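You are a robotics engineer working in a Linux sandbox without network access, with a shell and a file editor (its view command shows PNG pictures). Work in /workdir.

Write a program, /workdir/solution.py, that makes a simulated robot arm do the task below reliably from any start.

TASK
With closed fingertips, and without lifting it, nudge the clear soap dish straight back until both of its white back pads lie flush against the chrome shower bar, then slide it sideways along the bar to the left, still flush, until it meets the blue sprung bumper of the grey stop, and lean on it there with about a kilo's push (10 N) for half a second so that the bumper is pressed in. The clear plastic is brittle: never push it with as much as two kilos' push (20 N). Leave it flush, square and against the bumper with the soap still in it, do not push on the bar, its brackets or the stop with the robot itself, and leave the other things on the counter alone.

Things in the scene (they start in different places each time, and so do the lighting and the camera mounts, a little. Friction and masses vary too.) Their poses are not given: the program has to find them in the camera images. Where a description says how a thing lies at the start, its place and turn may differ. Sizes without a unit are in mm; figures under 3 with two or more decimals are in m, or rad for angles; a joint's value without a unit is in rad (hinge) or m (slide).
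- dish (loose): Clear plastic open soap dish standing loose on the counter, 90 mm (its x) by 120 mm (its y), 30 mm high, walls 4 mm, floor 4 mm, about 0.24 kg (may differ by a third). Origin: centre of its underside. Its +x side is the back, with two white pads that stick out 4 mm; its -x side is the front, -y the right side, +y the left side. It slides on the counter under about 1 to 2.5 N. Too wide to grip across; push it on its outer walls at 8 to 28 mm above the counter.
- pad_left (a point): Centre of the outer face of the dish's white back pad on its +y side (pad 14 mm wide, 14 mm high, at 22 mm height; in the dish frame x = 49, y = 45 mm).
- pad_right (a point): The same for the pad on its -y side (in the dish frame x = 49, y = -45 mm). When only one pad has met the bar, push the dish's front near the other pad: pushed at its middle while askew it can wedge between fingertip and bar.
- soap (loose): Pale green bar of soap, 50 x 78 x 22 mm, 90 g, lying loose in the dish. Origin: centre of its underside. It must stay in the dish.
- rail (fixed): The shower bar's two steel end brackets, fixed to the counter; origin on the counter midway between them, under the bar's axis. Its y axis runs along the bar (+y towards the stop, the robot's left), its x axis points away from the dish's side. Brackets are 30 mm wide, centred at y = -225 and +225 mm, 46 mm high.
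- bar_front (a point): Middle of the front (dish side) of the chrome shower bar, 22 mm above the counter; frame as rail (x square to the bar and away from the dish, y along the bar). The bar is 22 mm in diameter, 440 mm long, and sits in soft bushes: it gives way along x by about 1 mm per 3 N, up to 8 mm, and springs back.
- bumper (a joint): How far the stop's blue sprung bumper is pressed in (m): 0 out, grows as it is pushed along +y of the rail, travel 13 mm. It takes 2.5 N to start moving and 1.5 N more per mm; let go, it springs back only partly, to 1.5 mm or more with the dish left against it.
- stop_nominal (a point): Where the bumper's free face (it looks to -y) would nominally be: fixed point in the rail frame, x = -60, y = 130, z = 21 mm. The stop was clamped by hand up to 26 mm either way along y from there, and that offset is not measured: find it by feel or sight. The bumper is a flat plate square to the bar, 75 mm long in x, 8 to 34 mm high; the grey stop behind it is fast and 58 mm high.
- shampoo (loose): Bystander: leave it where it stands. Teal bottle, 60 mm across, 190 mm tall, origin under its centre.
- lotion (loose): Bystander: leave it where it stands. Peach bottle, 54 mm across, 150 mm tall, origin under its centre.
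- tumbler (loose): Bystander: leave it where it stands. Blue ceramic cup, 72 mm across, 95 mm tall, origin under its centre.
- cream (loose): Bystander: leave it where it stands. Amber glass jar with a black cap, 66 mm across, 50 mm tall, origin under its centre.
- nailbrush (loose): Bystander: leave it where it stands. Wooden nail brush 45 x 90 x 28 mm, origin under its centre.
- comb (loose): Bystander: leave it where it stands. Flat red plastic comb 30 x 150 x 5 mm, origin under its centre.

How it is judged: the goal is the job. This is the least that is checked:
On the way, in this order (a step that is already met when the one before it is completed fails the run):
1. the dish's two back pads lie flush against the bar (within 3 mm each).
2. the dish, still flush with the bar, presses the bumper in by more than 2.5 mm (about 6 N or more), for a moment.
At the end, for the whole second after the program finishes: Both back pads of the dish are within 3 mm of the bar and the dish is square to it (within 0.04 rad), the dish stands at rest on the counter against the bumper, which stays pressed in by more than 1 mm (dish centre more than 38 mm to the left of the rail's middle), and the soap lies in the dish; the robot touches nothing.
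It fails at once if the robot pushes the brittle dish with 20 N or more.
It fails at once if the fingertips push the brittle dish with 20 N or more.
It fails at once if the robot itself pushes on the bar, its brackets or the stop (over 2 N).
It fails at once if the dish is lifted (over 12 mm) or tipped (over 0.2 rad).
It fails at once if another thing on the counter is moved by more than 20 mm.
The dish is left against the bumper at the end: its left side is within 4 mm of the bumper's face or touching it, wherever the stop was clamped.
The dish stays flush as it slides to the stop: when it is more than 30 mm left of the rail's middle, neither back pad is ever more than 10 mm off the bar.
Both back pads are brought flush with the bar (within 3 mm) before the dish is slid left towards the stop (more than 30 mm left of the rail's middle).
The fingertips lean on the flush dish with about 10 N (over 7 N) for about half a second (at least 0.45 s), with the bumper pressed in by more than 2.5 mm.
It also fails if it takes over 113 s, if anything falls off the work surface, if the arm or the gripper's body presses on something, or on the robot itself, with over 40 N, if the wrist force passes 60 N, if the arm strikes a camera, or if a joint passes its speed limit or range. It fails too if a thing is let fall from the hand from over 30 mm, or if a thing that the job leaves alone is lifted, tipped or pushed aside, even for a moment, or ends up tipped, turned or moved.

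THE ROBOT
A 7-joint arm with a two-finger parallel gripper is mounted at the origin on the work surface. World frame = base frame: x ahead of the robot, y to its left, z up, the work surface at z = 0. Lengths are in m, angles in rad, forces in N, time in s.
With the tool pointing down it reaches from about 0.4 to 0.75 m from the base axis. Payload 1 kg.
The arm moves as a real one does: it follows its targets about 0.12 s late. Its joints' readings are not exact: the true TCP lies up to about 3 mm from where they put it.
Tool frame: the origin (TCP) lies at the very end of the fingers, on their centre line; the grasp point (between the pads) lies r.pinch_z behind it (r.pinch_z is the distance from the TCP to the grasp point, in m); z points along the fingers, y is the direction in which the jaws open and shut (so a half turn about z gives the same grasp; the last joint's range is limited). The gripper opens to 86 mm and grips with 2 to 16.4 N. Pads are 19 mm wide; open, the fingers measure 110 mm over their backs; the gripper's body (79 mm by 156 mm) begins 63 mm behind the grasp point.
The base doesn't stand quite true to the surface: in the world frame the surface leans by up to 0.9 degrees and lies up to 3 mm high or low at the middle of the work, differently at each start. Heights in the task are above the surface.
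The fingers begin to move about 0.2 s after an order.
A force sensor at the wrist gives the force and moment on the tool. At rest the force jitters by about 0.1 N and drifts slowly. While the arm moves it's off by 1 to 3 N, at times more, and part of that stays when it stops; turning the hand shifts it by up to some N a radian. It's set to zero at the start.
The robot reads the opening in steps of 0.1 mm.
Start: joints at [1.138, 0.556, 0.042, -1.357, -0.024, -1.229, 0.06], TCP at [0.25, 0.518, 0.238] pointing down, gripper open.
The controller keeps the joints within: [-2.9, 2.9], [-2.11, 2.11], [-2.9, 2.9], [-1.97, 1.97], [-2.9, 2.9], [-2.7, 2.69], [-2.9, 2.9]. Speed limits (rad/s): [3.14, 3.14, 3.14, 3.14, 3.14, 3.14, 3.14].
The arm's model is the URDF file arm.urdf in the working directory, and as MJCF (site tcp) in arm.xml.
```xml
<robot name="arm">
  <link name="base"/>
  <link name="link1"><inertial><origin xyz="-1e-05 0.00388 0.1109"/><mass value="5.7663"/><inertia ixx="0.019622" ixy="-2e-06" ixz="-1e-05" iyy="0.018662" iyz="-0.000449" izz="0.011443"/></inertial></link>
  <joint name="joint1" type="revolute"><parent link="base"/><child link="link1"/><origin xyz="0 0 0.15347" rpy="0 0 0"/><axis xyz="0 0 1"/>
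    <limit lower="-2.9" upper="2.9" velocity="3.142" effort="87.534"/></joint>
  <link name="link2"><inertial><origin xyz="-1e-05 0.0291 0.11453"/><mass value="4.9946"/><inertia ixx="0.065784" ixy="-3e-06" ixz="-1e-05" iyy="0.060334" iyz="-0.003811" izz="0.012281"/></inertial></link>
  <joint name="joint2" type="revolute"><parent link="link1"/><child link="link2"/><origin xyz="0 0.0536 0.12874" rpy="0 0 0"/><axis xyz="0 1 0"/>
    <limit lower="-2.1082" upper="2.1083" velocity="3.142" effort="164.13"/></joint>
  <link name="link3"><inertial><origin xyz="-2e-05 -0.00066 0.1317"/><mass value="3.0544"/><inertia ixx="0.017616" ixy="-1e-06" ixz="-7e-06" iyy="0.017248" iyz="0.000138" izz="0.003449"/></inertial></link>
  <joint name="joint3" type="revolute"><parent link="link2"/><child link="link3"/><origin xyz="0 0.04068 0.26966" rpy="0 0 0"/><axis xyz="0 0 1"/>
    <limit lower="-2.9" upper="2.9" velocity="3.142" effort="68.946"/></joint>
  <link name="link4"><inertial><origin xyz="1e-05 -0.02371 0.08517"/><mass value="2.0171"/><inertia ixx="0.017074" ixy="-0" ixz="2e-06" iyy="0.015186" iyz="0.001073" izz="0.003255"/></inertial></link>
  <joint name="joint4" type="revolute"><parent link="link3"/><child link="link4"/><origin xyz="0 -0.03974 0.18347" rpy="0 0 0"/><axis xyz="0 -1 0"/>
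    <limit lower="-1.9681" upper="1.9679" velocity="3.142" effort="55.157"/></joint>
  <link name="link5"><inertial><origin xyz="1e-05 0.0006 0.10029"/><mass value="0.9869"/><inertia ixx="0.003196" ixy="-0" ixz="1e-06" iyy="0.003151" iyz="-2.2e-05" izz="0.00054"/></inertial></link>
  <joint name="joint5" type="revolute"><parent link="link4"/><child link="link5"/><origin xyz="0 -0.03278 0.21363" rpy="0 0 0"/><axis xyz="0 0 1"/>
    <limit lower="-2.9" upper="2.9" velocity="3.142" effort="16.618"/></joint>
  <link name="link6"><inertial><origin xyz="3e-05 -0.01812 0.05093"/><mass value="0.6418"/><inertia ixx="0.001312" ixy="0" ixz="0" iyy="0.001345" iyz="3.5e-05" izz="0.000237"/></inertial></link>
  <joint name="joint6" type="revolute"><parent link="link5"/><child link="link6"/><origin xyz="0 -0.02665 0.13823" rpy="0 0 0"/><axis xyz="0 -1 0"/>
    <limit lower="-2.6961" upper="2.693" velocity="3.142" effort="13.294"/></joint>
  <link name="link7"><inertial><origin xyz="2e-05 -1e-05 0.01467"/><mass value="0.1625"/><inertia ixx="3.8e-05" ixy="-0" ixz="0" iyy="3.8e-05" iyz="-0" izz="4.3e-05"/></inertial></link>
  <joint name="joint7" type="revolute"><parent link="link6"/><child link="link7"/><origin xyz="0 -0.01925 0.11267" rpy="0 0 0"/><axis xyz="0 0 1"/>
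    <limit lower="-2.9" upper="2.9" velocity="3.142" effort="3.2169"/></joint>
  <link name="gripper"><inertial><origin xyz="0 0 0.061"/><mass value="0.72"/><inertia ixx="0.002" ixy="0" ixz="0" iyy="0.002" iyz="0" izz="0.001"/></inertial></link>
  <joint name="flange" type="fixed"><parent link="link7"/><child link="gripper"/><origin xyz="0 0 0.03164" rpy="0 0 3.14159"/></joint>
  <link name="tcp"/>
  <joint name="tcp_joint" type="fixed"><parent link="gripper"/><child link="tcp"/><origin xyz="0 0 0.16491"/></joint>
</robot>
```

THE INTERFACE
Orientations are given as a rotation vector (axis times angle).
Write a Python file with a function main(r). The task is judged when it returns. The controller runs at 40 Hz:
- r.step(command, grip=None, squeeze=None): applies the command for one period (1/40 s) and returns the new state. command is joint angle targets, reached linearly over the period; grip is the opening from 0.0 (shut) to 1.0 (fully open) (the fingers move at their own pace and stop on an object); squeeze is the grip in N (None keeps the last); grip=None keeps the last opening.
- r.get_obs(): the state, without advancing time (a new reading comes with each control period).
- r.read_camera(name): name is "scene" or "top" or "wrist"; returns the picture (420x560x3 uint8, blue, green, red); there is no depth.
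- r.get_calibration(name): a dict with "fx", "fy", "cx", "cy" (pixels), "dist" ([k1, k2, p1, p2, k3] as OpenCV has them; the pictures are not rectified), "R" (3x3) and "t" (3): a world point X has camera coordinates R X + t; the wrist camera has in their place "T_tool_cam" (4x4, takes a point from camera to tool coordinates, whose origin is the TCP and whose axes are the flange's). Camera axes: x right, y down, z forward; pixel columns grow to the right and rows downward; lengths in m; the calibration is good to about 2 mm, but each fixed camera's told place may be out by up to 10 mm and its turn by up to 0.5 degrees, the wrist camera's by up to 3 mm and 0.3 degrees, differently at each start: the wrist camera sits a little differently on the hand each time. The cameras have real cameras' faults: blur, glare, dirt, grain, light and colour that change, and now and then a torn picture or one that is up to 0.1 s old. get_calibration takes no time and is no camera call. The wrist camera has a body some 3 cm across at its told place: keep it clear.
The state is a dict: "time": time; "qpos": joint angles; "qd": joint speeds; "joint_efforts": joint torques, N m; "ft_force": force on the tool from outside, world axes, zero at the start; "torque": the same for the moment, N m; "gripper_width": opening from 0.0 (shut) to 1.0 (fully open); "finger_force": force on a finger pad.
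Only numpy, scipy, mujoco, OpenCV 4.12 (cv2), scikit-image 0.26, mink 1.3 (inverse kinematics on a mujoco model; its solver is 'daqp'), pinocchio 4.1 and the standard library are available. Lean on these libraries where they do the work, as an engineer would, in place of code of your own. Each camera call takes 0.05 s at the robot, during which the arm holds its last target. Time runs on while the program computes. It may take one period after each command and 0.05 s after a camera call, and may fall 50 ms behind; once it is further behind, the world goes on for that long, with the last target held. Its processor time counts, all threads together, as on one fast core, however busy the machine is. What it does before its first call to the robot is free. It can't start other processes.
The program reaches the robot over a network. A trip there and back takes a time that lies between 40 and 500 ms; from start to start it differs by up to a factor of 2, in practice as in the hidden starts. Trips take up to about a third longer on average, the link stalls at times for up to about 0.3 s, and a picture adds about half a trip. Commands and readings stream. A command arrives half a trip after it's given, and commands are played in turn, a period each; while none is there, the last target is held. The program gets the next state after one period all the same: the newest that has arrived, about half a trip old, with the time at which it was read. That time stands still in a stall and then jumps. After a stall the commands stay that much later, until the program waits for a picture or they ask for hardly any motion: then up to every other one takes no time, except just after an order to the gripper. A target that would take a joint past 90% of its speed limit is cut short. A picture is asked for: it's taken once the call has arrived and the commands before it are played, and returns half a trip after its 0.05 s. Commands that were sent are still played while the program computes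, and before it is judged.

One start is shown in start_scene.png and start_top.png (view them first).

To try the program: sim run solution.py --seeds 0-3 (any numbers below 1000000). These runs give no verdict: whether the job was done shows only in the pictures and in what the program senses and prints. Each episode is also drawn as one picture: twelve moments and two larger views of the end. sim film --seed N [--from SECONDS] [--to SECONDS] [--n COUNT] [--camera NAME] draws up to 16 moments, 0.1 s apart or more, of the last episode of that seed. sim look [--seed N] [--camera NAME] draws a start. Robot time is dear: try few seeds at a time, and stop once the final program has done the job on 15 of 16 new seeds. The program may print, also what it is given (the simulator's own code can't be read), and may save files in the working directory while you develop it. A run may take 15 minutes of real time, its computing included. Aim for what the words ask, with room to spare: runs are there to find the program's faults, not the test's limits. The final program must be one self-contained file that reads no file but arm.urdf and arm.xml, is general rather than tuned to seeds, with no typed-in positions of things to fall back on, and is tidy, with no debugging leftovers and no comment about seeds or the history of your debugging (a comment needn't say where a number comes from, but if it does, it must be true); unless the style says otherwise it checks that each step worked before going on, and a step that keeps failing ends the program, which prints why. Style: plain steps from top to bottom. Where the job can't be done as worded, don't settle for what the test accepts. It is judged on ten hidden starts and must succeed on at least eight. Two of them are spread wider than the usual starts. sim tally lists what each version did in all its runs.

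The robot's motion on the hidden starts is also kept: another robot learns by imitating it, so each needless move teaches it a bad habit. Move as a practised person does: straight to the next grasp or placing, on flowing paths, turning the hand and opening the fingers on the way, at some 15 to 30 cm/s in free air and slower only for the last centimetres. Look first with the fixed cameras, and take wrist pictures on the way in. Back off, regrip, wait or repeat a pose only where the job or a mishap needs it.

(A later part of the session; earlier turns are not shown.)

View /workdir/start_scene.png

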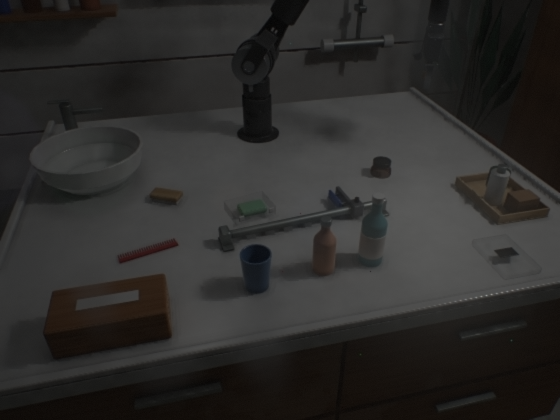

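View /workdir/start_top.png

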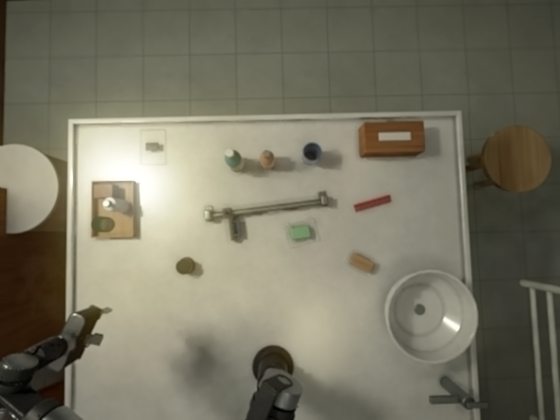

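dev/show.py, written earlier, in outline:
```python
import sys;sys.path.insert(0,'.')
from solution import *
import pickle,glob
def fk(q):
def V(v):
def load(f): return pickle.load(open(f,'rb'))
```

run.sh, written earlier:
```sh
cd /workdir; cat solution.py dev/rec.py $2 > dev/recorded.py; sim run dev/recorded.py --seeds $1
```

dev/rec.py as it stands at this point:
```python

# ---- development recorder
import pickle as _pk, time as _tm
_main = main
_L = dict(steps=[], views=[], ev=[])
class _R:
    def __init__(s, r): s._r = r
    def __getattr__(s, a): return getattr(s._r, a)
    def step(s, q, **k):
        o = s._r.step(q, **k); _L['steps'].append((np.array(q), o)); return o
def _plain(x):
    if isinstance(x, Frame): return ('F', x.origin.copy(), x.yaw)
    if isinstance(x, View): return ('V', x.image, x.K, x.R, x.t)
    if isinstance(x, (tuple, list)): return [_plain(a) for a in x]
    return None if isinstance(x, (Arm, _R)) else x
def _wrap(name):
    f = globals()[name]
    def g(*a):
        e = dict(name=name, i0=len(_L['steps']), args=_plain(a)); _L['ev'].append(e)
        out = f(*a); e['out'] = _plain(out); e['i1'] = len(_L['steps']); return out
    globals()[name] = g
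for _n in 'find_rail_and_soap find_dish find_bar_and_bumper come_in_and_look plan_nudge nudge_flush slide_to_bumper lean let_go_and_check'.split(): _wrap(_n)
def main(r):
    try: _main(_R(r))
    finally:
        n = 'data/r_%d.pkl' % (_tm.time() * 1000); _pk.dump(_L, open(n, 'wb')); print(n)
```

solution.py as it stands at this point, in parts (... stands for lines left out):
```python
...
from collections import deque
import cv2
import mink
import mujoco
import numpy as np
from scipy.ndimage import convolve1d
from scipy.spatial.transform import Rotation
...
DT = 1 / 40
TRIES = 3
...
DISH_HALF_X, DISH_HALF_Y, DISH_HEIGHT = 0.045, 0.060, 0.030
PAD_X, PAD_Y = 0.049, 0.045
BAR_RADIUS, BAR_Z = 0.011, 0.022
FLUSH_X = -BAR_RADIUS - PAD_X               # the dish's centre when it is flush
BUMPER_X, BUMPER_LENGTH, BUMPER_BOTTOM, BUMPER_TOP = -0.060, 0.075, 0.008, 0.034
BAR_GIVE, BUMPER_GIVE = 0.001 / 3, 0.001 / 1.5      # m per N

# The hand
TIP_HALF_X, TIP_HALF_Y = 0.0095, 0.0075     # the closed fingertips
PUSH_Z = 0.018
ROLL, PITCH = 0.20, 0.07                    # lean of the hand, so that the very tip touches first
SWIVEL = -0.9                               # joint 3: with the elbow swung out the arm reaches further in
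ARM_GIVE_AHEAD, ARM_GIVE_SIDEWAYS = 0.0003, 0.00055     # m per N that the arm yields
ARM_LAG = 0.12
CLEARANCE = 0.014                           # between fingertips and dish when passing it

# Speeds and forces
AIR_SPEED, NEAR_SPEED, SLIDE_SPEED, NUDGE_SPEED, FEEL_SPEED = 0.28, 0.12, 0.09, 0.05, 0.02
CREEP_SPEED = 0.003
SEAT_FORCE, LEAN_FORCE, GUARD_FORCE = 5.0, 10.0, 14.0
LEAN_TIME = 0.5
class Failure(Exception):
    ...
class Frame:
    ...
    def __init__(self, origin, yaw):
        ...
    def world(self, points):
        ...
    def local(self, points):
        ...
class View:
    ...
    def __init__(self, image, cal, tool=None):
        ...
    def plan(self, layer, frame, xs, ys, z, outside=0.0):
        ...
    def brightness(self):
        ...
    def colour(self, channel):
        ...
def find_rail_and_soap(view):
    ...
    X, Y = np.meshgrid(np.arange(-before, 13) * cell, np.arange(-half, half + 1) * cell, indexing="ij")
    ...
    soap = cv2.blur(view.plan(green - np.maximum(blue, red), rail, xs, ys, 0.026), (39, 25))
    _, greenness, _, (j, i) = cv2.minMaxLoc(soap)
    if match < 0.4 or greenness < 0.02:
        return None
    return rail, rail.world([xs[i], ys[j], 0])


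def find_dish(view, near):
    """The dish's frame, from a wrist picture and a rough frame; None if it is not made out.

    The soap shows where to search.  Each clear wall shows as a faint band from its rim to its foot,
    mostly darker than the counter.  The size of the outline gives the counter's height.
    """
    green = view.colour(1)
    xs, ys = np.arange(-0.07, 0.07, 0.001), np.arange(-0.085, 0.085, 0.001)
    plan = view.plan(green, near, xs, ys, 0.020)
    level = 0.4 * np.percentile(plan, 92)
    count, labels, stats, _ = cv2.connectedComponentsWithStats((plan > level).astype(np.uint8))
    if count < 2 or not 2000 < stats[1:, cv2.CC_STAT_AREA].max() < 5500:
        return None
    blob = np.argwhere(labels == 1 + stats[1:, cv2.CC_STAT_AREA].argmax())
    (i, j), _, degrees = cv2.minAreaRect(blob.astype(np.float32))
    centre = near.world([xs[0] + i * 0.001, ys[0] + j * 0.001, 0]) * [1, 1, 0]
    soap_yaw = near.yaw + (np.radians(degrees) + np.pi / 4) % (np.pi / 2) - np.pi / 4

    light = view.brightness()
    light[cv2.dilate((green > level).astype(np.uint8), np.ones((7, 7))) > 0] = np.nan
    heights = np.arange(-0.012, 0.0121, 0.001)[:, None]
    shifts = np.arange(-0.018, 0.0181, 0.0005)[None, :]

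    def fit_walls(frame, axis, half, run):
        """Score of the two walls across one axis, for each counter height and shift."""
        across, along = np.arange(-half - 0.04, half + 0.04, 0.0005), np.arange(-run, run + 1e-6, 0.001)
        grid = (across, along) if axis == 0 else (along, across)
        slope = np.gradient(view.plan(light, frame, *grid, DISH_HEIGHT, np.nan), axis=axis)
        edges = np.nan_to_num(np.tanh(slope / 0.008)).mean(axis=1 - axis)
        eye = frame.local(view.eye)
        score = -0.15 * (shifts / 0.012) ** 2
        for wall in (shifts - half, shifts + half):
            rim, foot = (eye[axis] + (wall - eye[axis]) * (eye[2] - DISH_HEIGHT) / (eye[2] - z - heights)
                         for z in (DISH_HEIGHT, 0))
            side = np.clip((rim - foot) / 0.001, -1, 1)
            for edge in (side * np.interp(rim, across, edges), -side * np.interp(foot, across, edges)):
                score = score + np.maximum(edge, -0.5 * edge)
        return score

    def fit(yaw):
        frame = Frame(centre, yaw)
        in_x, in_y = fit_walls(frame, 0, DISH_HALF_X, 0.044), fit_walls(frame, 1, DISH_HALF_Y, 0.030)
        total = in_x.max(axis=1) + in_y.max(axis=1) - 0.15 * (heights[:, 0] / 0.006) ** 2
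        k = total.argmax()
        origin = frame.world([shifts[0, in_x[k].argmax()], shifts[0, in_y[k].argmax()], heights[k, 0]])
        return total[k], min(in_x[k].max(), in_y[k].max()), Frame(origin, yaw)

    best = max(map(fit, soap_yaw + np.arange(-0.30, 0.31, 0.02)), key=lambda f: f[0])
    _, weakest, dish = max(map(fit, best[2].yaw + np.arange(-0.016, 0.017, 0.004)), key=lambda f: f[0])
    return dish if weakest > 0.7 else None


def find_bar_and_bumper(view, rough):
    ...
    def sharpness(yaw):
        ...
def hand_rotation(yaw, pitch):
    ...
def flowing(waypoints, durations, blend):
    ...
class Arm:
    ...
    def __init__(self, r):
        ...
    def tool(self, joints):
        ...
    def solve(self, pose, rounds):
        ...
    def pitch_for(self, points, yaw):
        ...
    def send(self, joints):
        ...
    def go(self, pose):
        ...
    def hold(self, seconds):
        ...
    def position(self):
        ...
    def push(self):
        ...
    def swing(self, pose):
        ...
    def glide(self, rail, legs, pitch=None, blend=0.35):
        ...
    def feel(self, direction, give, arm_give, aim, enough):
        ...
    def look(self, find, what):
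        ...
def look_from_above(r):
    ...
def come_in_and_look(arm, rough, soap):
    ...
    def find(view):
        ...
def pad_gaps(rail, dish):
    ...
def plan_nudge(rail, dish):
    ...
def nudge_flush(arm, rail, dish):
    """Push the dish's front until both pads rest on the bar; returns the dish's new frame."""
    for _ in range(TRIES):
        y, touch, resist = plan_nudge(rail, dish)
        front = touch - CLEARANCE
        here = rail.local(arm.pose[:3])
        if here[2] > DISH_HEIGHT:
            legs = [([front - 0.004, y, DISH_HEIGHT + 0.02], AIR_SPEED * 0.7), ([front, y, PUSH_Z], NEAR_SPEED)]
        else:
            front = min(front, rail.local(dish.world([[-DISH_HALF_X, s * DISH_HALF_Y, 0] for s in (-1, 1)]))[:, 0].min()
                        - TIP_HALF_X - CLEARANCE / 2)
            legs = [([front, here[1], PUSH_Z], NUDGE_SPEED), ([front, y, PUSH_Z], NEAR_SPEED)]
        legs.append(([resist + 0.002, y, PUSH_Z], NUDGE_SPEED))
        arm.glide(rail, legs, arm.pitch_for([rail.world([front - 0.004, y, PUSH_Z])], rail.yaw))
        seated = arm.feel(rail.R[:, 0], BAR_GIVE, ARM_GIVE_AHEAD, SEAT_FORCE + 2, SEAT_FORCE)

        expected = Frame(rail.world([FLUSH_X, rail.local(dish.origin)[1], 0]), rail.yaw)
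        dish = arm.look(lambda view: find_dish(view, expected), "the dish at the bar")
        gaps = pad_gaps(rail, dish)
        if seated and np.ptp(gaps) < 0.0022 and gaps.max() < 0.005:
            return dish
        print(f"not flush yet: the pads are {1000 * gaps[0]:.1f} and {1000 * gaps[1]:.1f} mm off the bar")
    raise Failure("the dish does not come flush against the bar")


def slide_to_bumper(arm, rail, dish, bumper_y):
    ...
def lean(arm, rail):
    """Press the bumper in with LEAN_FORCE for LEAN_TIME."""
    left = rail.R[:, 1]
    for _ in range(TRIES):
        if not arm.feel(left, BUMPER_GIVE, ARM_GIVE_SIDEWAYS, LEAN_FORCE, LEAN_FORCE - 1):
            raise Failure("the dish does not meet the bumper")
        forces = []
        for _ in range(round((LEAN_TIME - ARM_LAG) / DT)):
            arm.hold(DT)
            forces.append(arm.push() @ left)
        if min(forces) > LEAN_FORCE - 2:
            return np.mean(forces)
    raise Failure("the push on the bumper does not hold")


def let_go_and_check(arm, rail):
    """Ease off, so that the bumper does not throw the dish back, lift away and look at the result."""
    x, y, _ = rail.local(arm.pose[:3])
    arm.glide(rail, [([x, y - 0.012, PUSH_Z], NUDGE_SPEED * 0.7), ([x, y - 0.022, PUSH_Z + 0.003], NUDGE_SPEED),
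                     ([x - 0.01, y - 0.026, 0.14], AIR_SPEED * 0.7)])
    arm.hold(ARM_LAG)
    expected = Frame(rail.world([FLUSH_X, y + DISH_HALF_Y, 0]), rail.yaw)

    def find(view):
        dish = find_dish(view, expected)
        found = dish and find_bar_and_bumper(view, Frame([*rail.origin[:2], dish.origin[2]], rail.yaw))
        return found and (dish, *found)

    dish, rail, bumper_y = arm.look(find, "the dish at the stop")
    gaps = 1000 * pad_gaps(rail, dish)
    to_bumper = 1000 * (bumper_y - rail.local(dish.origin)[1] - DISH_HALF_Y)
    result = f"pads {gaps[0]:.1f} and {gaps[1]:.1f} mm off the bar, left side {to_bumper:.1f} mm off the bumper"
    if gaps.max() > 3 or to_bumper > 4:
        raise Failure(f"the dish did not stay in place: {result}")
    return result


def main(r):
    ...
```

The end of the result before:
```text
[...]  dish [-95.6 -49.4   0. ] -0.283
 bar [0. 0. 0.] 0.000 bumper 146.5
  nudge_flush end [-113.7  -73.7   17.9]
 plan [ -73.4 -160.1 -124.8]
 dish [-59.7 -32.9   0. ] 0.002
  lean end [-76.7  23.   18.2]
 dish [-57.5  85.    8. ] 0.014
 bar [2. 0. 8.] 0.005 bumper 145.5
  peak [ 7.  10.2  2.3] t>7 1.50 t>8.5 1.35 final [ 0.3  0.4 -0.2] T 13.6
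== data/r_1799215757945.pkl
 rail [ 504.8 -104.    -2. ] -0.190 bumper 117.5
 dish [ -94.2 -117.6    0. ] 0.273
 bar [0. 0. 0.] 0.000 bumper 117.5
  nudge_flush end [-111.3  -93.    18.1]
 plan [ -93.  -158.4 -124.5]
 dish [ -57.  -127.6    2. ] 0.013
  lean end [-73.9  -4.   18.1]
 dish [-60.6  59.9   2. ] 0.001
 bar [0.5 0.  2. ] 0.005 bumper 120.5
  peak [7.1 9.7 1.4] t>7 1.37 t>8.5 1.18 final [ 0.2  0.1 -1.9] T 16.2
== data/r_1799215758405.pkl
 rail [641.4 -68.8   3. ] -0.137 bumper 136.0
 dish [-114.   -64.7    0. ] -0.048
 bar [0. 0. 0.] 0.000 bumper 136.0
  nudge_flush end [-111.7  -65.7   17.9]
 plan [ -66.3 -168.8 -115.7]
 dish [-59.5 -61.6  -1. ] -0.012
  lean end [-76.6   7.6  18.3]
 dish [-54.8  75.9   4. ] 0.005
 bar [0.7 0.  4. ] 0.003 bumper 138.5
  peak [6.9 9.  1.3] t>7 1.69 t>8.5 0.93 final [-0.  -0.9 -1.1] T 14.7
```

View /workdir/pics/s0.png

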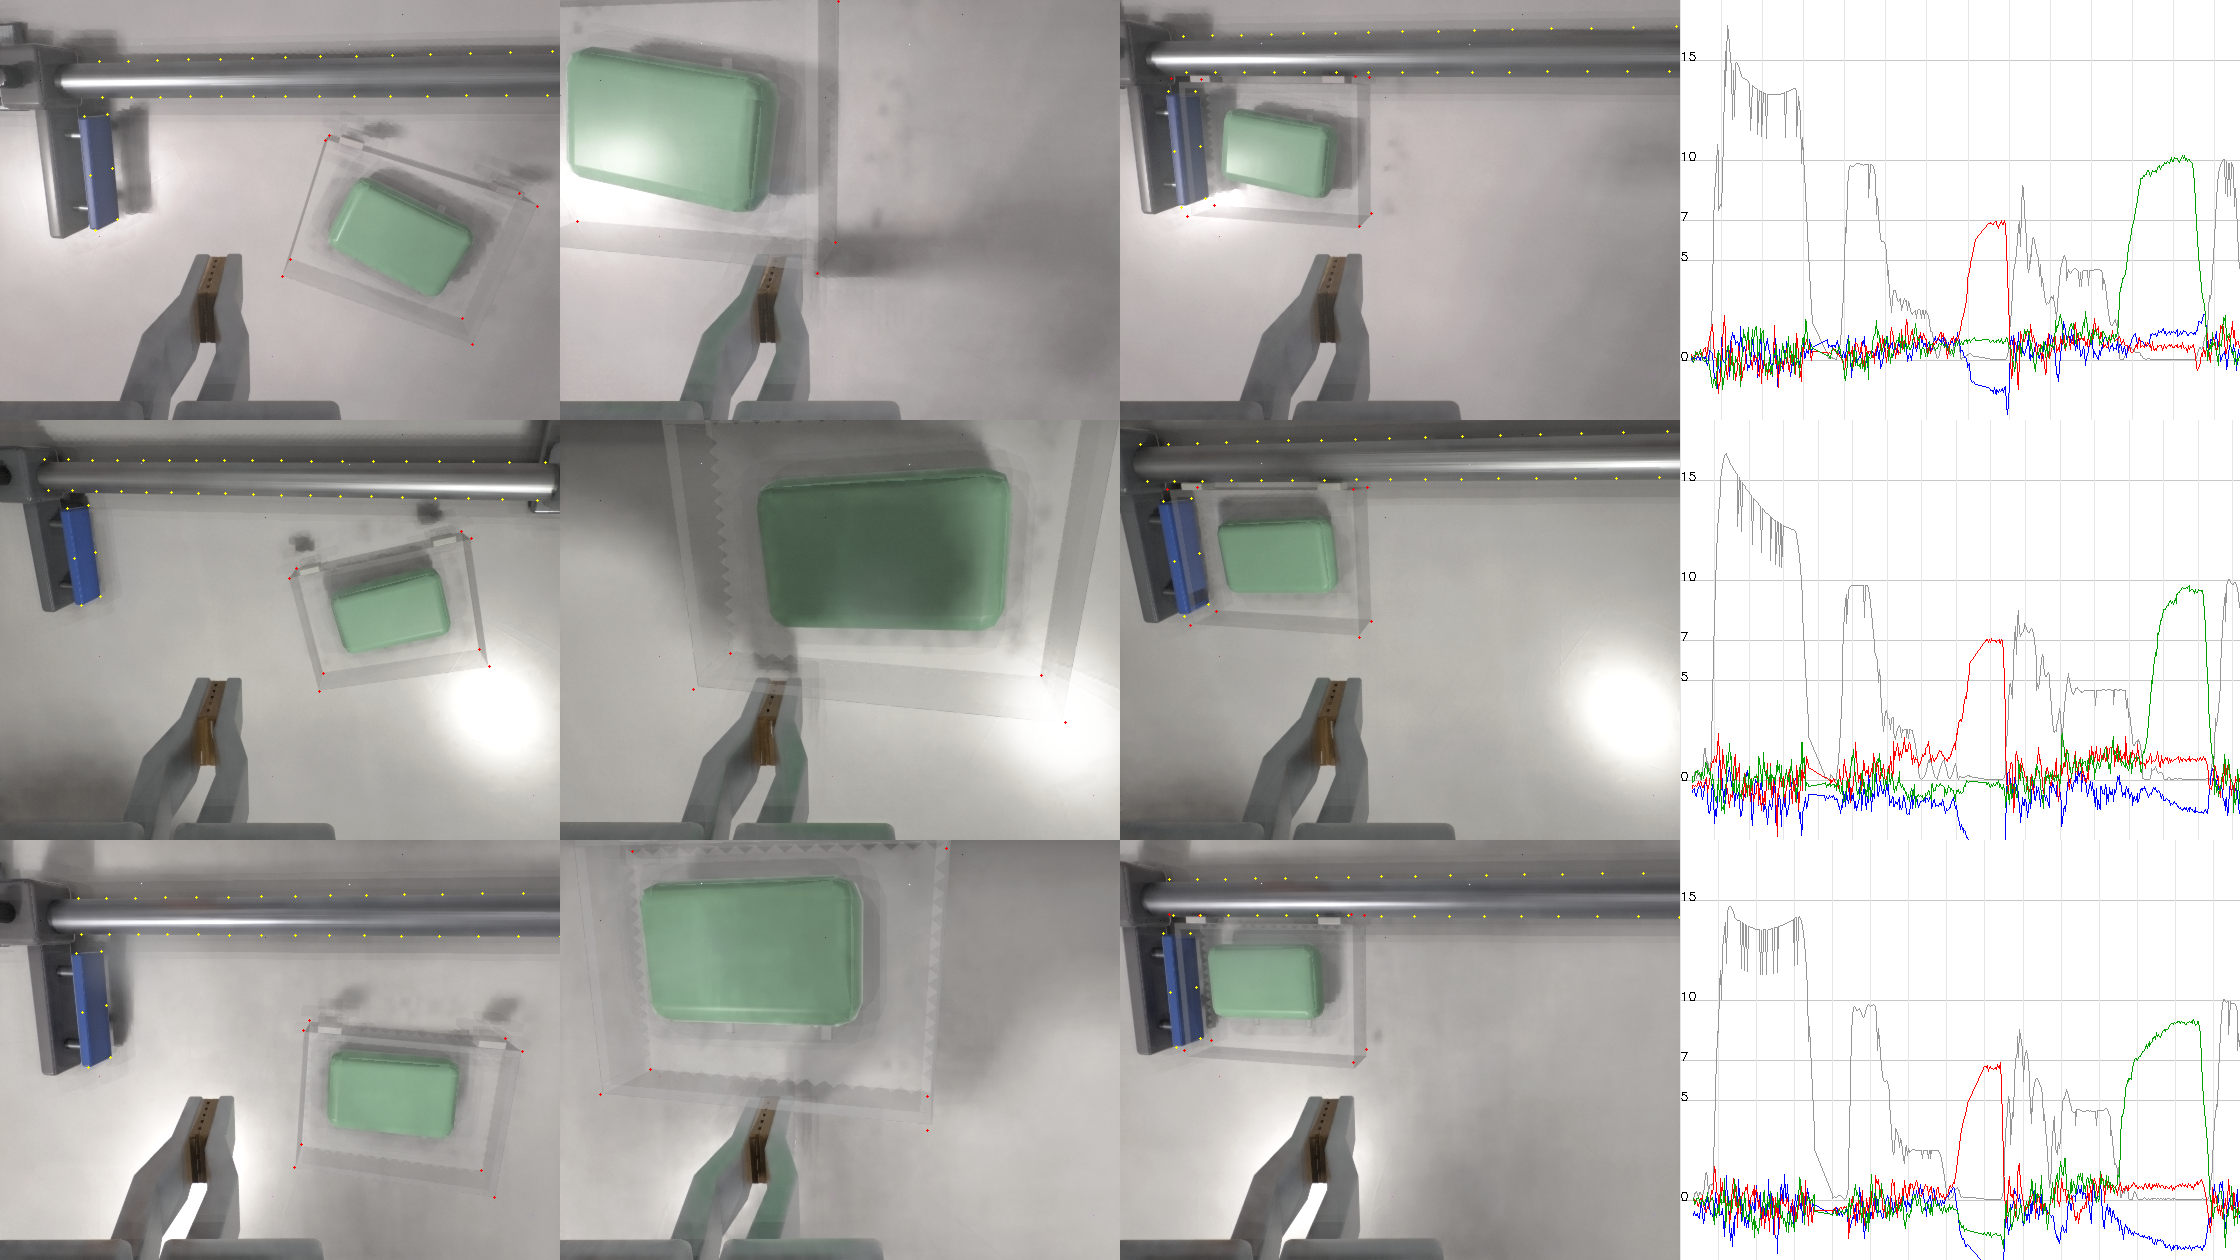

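```bash
cd /workdir; python3 - <<'E'
s=open('solution.py').read()
def rep(a,b):
    global s
    assert s.count(a)==1,a
    s=s.replace(a,b)
rep("def find_dish(view, near):","def find_dish(view, near, at_bar=False):")
rep("""The size of the outline gives the counter's height.
""","""The size of the outline gives the counter's height.  At the bar,
    the back wall is lost against the chrome and the height is already known closely.
""")
rep("""    heights = np.arange(-0.012, 0.0121, 0.001)[:, None]
""","""    heights = np.arange(-0.012, 0.0121, 0.001)[:, None]
    height_cost = 0.15 * ((heights[:, 0] - near.origin[2]) / (0.003 if at_bar else 0.006)) ** 2
""")
rep("def fit_walls(frame, axis, half, run):","def fit_walls(frame, axis, walls, run):")
rep('"""Score of the two walls across one axis, for each counter height and shift."""','"""Score of the walls that stand at `walls` on one axis, for each counter height and shift."""')
rep("np.arange(-half - 0.04, half + 0.04, 0.0005), np.arange(-run","np.arange(-0.1, 0.1, 0.0005), np.arange(-run")
rep("for wall in (shifts - half, shifts + half):","for wall in (shifts + place for place in walls):")
rep("        in_x, in_y = fit_walls(frame, 0, DISH_HALF_X, 0.044), fit_walls(frame, 1, DISH_HALF_Y, 0.030)\n",
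"""        in_x = fit_walls(frame, 0, [-DISH_HALF_X] if at_bar else [-DISH_HALF_X, DISH_HALF_X], 0.044)
        in_y = fit_walls(frame, 1, [-DISH_HALF_Y, DISH_HALF_Y], 0.030)
""")
rep("- 0.15 * (heights[:, 0] / 0.006) ** 2\n        k","- height_cost\n        k")
rep('find_dish(view, expected), "the','find_dish(view, expected, at_bar=True), "the')
rep("dish = find_dish(view, expected)\n","dish = find_dish(view, expected, at_bar=True)\n")
rep("0.0003, 0.00055 ","0.00035, 0.0007 ")
rep("ARM_GIVE_SIDEWAYS, LEAN_FORCE, LEAN_FORCE - 1)","ARM_GIVE_SIDEWAYS, LEAN_FORCE + 0.3, LEAN_FORCE - 1.2)")
rep("SEAT_FORCE + 2, SEAT_FORCE","SEAT_FORCE + 1.5, SEAT_FORCE")
rep("y - 0.012, PUSH_Z], NUDGE","y - 0.014, PUSH_Z], NUDGE");rep("y - 0.022,","y - 0.024,");rep("y - 0.026,","y - 0.028,")
open('solution.py','w').write(s)
s=open('dev/rec.py').read()
s=s.replace("def g(*a):","def g(*a, **k):").replace("args=_plain(a))","args=_plain(a), kw=k)").replace("f(*a)","f(*a, **k)")
open('dev/rec.py','w').write(s)
E
bash dev/run.sh 0-1;bash dev/run.sh 5-5; bash dev/run.sh 7-7; python3 dev/show.py 4;
```

View /workdir/pics/s0.png

```text
seed 0: ran (8.97 s, 0.19 s of it while the program computed)
  peaks (forces smoothed over 0.04 s; joint_speed as a share of its limit): {'wrist_N': 7.81, 'joint_speed': 0.21}
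  printed:
    stopped: cannot make out the dish at the bar in the wrist pictures
    data/r_1799215812871.pkl
seed 1: ran (16.81 s, 0.18 s of it while the program computed)
  peaks (forces smoothed over 0.04 s; joint_speed as a share of its limit): {'wrist_N': 9.29, 'joint_speed': 0.25}
  printed:
    not flush yet: the pads are 4.7 and 5.1 mm off the bar
    stopped: the dish did not stay in place: pads -0.2 and 1.7 mm off the bar, left side 15.3 mm off the bumper
    data/r_1799215819616.pkl
seed 0 drawn, picture: /workdir/pics/film_17_0.png
seed 1 drawn, picture: /workdir/pics/film_17_1.png
2 run
seed 5: ran (18.5 s, 0.29 s of it while the program computed)
  peaks (forces smoothed over 0.04 s; joint_speed as a share of its limit): {'wrist_N': 10.74, 'joint_speed': 0.23}
  printed:
    not flush yet: the pads are 7.5 and -1.8 mm off the bar
    stopped: the dish did not stay in place: pads 1.2 and 0.6 mm off the bar, left side 5.9 mm off the bumper
    data/r_1799215841339.pkl
seed 5 drawn, picture: /workdir/pics/film_18_5.png
1 run
seed 7: ran (18.82 s, 0.19 s of it while the program computed)
  peaks (forces smoothed over 0.04 s; joint_speed as a share of its limit): {'wrist_N': 11.82, 'joint_speed': 0.18}
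  printed:
    not flush yet: the pads are -3.9 and 2.8 mm off the bar
    stopped: the dish did not stay in place: pads 1.7 and 1.0 mm off the bar, left side 6.4 mm off the bumper
    data/r_1799215862893.pkl
seed 7 drawn, picture: /workdir/pics/film_19_7.png
1 run
== data/r_1799215812871.pkl
 rail [603.1 -60.9   3. ] -0.187 bumper 140.0
 dish [-95.  -86.4   0. ] 0.024
 bar [0. 0. 0.] 0.000 bumper 140.0
 plan [ -84.3 -149.6 -115.1]
 dish None
 dish None
 dish None
  peak [4.6 2.4 1.8] t>7 0.00 t>8.5 0.00 final [ 4.6 -0.1 -3.5] T 6.8
== data/r_1799215819616.pkl
 rail [578.6 131.8   4. ] 0.185 bumper 117.5
 dish [-108.2  -60.5    0. ] 0.033
 bar [0. 0. 0.] 0.000 bumper 117.5
  nudge_flush end [-112.8  -61.8   18.3]
 plan [ -59.1 -162.8 -115.3]
 dish [-64.9 -60.1  -1. ] -0.005
 plan [ -62.3 -119.4 -114.6]
 dish [-59.8 -60.8  -1. ] -0.005
  lean end [-76.8  -9.8  18.2]
 dish [-60.8  57.9   3. ] -0.015
 bar [0.2 0.  3. ] 0.005 bumper 133.5
  peak [7.6 9.3 2.3] t>7 1.50 t>8.5 0.98 final [ 1.  -0.3 -0.7] T 15.1
== data/r_1799215841339.pkl
 rail [604.6  74.    0. ] -0.087 bumper 131.5
 dish [-107.8  -72.     0. ] -0.270
 bar [0. 0. 0.] 0.000 bumper 131.5
  nudge_flush end [-114.9  -19.3   18.1]
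 plan [ -96.7 -171.9 -124.4]
 dish [-62.6 -53.2   0. ] 0.103
 plan [ -19.8 -121.2 -117.8]
 dish [-58.  -55.3   0. ] 0.004
  lean end [-74.9   5.6  19.1]
 dish [-61.5  71.8  -2. ] 0.012
 bar [-0.2 -0.  -2. ] 0.005 bumper 138.0
  peak [ 6.  10.8  1.4] t>7 1.20 t>8.5 1.03 final [-0.3  0.9 -2.2] T 16.8
== data/r_1799215862893.pkl
 rail [671.7  80.3   1. ] -0.110 bumper 141.0
 dish [ -95.3 -115.7    0. ] 0.183
 bar [0. 0. 0.] 0.000 bumper 141.0
  nudge_flush end [-111.4 -161.7   18.2]
 plan [ -86.3 -156.7 -121.6]
 dish [ -59.3 -126.6    4. ] -0.074
 plan [-161.4 -116.8 -115.7]
 dish [ -56.6 -126.8    4. ] 0.005
  lean end [-72.9   9.9  18.2]
 dish [-61.4  78.1   0. ] 0.016
 bar [0.5 0.  0. ] 0.008 bumper 145.0
  peak [ 6.9 11.4  1.2] t>7 1.27 t>8.5 1.15 final [-0.4  0.9 -1.3] T 17.0
```

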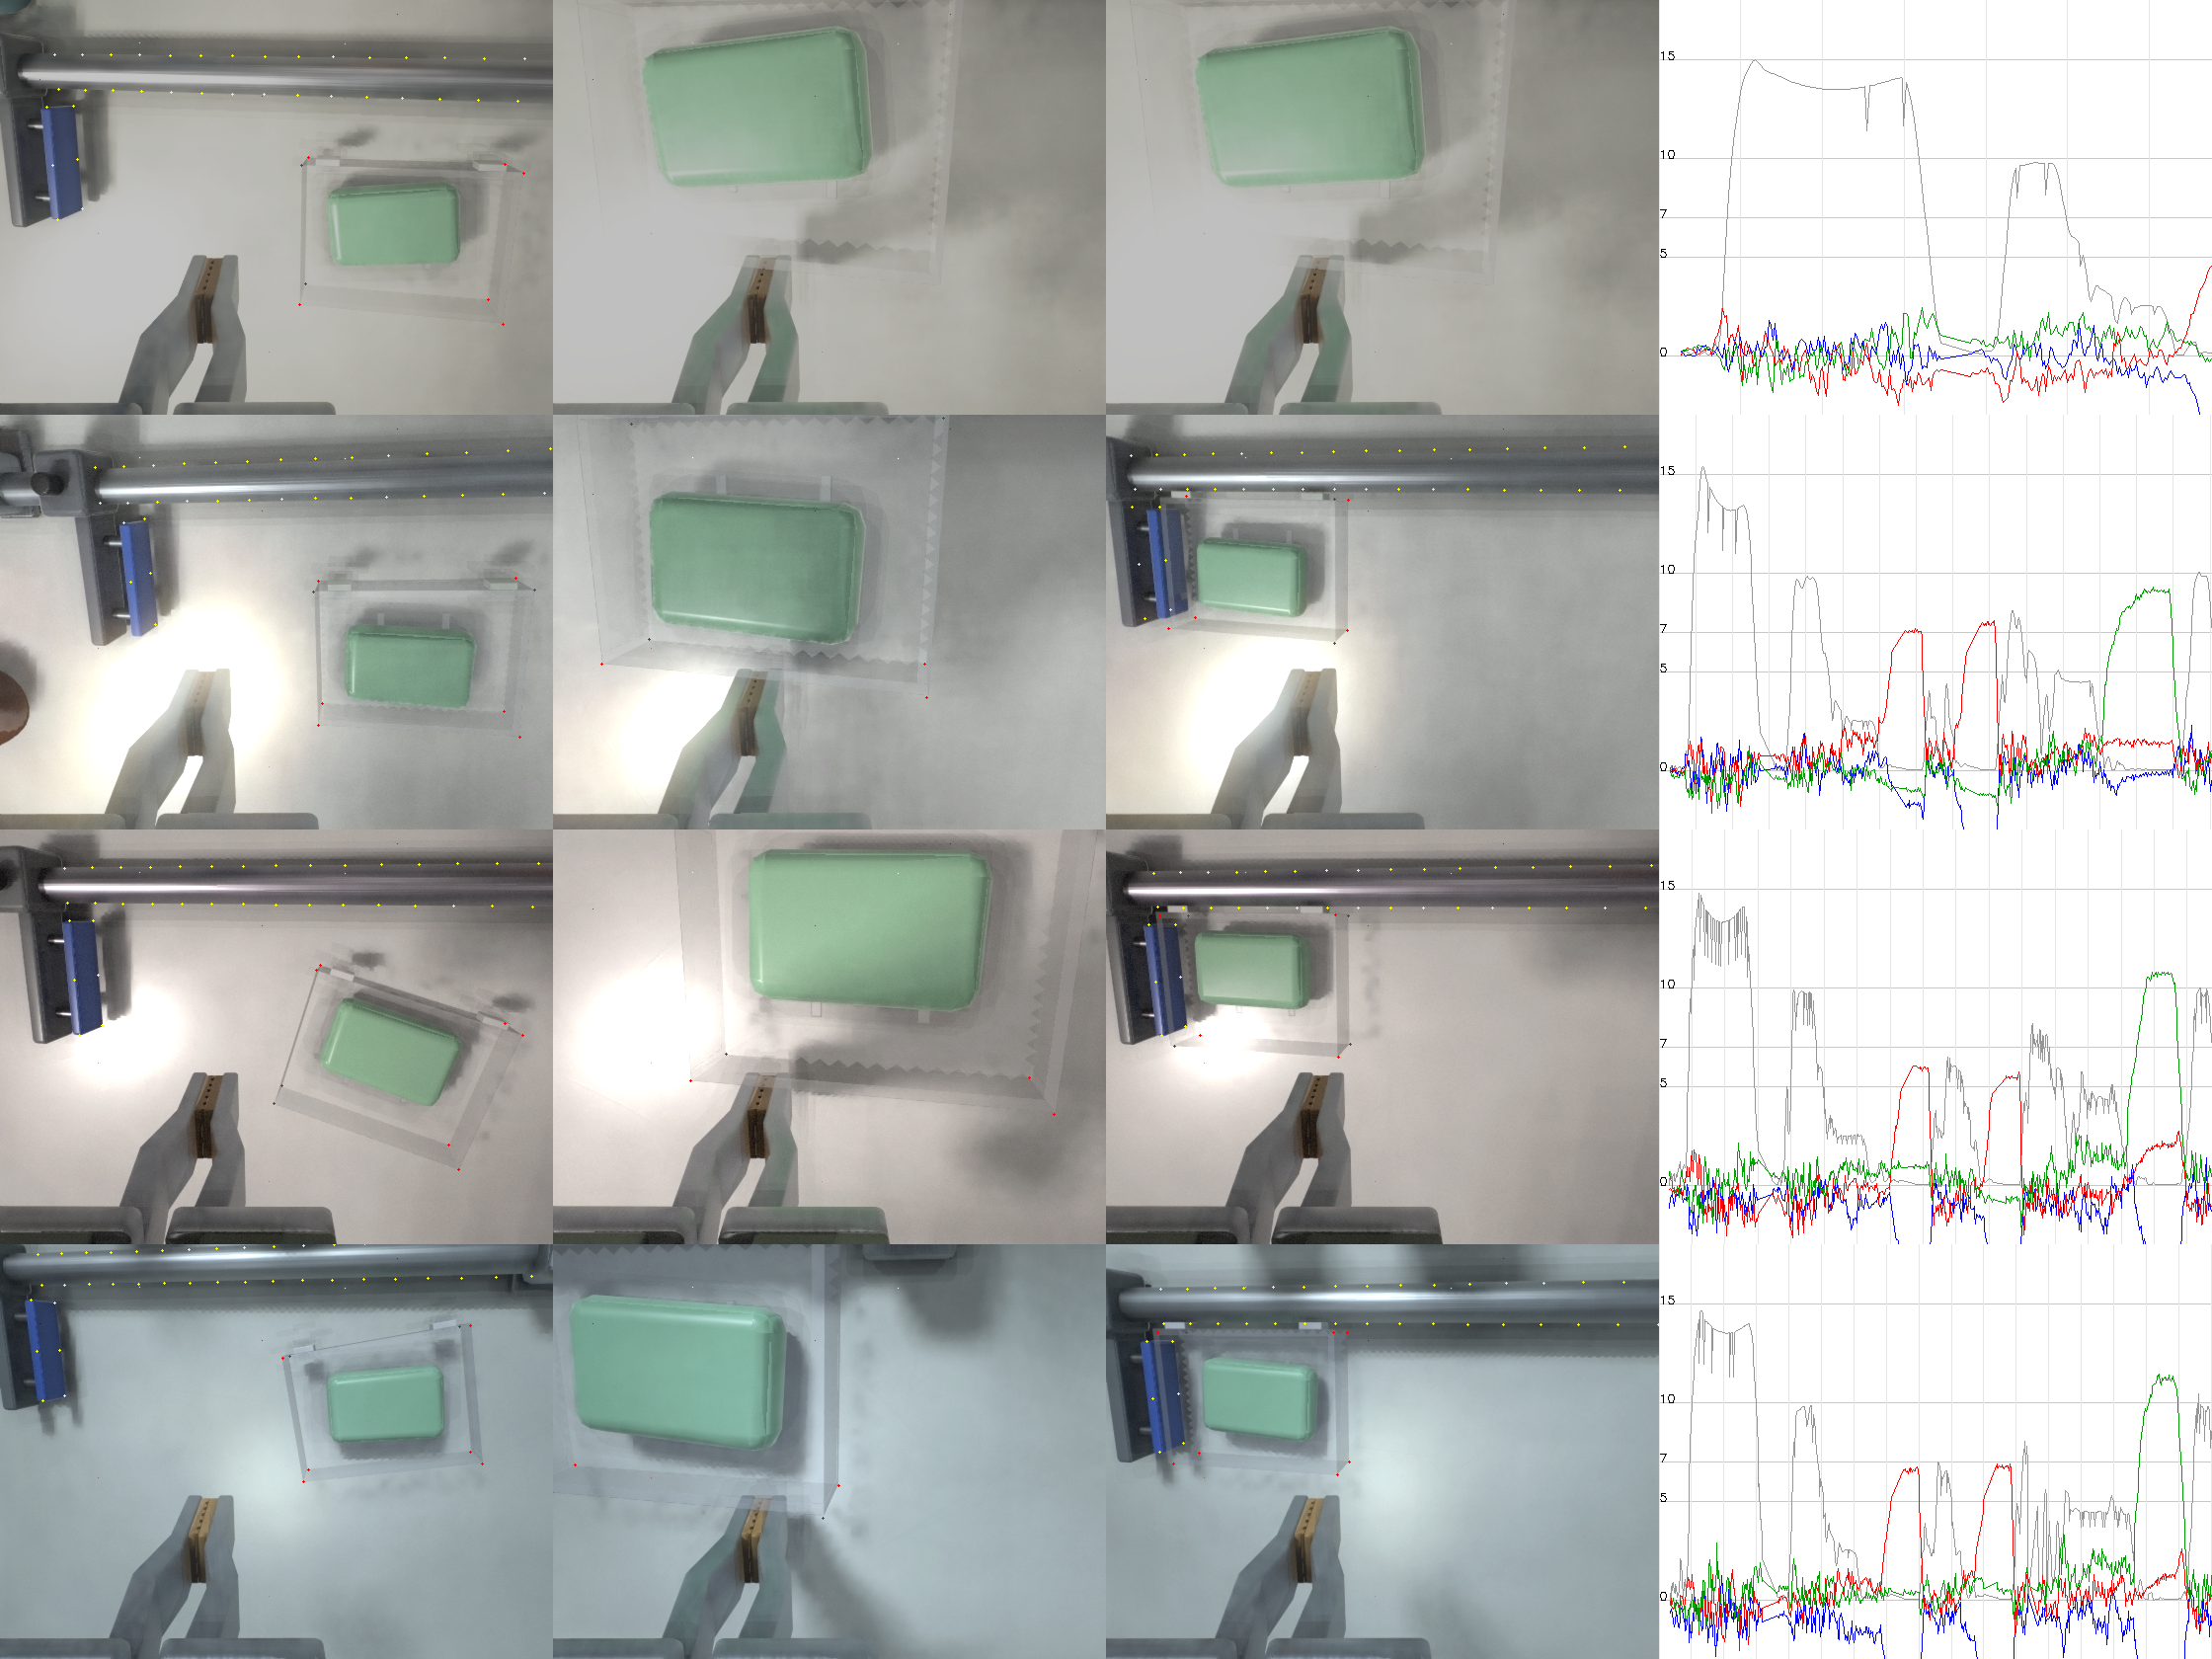

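```bash
cd /workdir; cat > dev/t5.py <<'E'
import sys;sys.path.insert(0,'dev')
from show import *
def soap(view,near,z=.016,g=.0005):
    green=view.colour(1)
    xs, ys = np.arange(-0.07, 0.07, g), np.arange(-0.085, 0.085, g)
    plan = view.plan(green, near, xs, ys, z)
    level = 0.4 * np.percentile(plan, 92)
    count, labels, stats, _ = cv2.connectedComponentsWithStats((plan > level).astype(np.uint8))
    blob = np.argwhere(labels == 1 + stats[1:, cv2.CC_STAT_AREA].argmax())
    (i, j), s, deg = cv2.minAreaRect(blob.astype(np.float32))
    return np.array([xs[0]+i*g,ys[0]+j*g])*1e3,(np.radians(deg) + np.pi / 4) % (np.pi / 2) - np.pi / 4,np.sort(s)*g*1e3,level
Z=[]
for f in sorted(glob.glob('data/r_*.pkl'))[2:]:
    L=load(f);print(f)
    for e in L['ev']:
        if e['name']=='find_dish':
            v=V(e['args'][0]);D=F(e['out'] or e['args'][1])
            c,a,s,l=soap(v,D);print('  ',c,'%.3f'%a,s,'%.2f'%l,'' if e['out'] else 'nofit')
        if e['name']=='find_bar_and_bumper' and e['out']:
            R=F(e['out'][0]);ys=np.arange(-.03,.03,.002)+e['out'][1]
            p=np.median(v.plan(v.colour(0),R,BUMPER_X+np.arange(-.025,.025,.002),ys,.008),axis=0);print('      ',(p*100).round().astype(int))
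    if e['name']=='find_bar_and_bumper': Z.append(cv2.resize(np.clip(v.image*(170/np.median(v.image)),0,255).astype('u1')[30:240,:280],None,fx=2.4,fy=2.4,interpolation=cv2.INTER_CUBIC))
cv2.imwrite('pics/z.png',np.vstack([np.hstack(Z[:3]),np.hstack(Z[3:6])]))
E
python3 dev/t5.py
```

View /workdir/pics/z.png

```text
data/r_1799215755772.pkl
   [-1.2  0.1] -0.149 [50.7 78.7] 0.05 
       [-1 -1 -1  0  0  0  0  0  0  0  0  1  1  1  4  8 12 13 14 15 14 14 15 19 22 21 16  8  3  2]
   [-0.6  1.7] -0.153 [50.6 83.1] 0.04 
   [-3.4 -1. ] -0.157 [49.4 79.3] 0.05 
       [-11 -11 -11 -11 -11 -10  -8  -2   0   0   0   0   0   1   5   7   8   9   9   8   7   7  11  16  20  20  15   7   2   2]
data/r_1799215757945.pkl
   [ 1.4 -1.9] 0.053 [51.7 77.7] 0.05 
       [ 2  2  3  3  3  3  3  2  2  2  2  1  1  1  4 14 26 32 34 35 35 35 35 36 39 40 39 33 19  8]
   [ 0.6 -2.7] 0.040 [50.4 78.2] 0.04 
   [ 1.4 -2.4] 0.049 [49.8 80.9] 0.06 
       [-15 -15 -15 -14 -14 -13  -7  -1   0   0   0   0  -1   0   5  14  20  21  22  22  20  18  19  27  34  37  38  32  18   5]
data/r_1799215758405.pkl
   [6.4 4.9] 0.030 [51.2 77.5] 0.05 
       [ 1  1  2  2  2  1  2  2  2  2  2  1  1  2  8 15 19 20 20 19 19 20 23 31 39 41 35 19  6  4]
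   [8.  6.1] 0.036 [50.  80.9] 0.05 
   [1.2 5. ] 0.023 [48.6 80.8] 0.05 
       [-13 -13 -14 -13 -13 -13 -13 -13 -11  -6  -1   1   2   4  10  14  15  15  15  13  11  12  19  29  36  38  31  15   6   4]
data/r_1799215812871.pkl
   [6.7 5.3] 0.107 [51.3 77.9] 0.04 
       [ 2  2  1  1  1  2  2  2  2  2  2  1  1  1  5 12 18 21 22 22 22 22 22 23 27 33 37 35 24 10]
   [8.1 6.6] 0.108 [50.1 81.2] 0.03 nofit
   [8.2 6.6] 0.108 [50.1 81.2] 0.03 nofit
   [8.2 6.5] 0.107 [50.1 81.2] 0.03 nofit
data/r_1799215819616.pkl
   [-7.9  4.1] -0.054 [53.1 78.3] 0.05 
       [-7 -7 -5 -5 -5 -5 -4 -4 -4 -4 -3 -2 -2  2  9 16 18 18 19 20 26 35 43 45 36 16  5  3  3  3]
   [-2.4  4.7] -0.043 [50.5 80.7] 0.04 
   [-7.8  5. ] -0.043 [50.5 80.8] 0.04 
   [-8.7  4. ] -0.035 [50.2 81. ] 0.05 
       [-14 -14  -6   0   1   1   1   5  10  12  13  13  13  13  12  15  23  34  41  41  31  14   5   4   4   4   5   5   6   6]
data/r_1799215841339.pkl
   [7.3 2.3] -0.017 [50.5 78.1] 0.05 
       [ 1  1  0  0  1  1  1  2  1  1  1  1  1  2  4 12 19 22 23 23 23 23 23 26 31 33 33 26 11  5]
   [8.1 4.8] -0.020 [49.9 84.6] 0.04 
   [8.  2.3] -0.020 [49.3 78.2] 0.03 
   [8.4 4.8] -0.021 [51.  84.4] 0.05 
       [-12 -12 -13 -12 -12 -13 -13 -13  -7  -2   0   0   0   1   5  12  16  16  16  16  14  11  13  18  25  29  30  28  17   6]
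data/r_1799215862893.pkl
   [ 0.6 -3. ] -0.073 [50.7 78.7] 0.05 
       [ 0  0  0  0  0  0  0  0  0  0  0  0  1  2  7 15 21 22 22 22 22 22 22 23 29 36 41 41 31 16]
   [-0.9 -3. ] -0.069 [49.5 77.5] 0.04 
   [-0.6 -1.5] -0.065 [49.5 82.3] 0.04 
   [ 0.8 -0.4] -0.078 [51.2 83. ] 0.05 
       [-12 -12 -12 -12 -10  -4   1   2   2   3   2   2   2   3   8  16  18  19  19  18  17  14  14  20  31  40  44  41  27  10]
```

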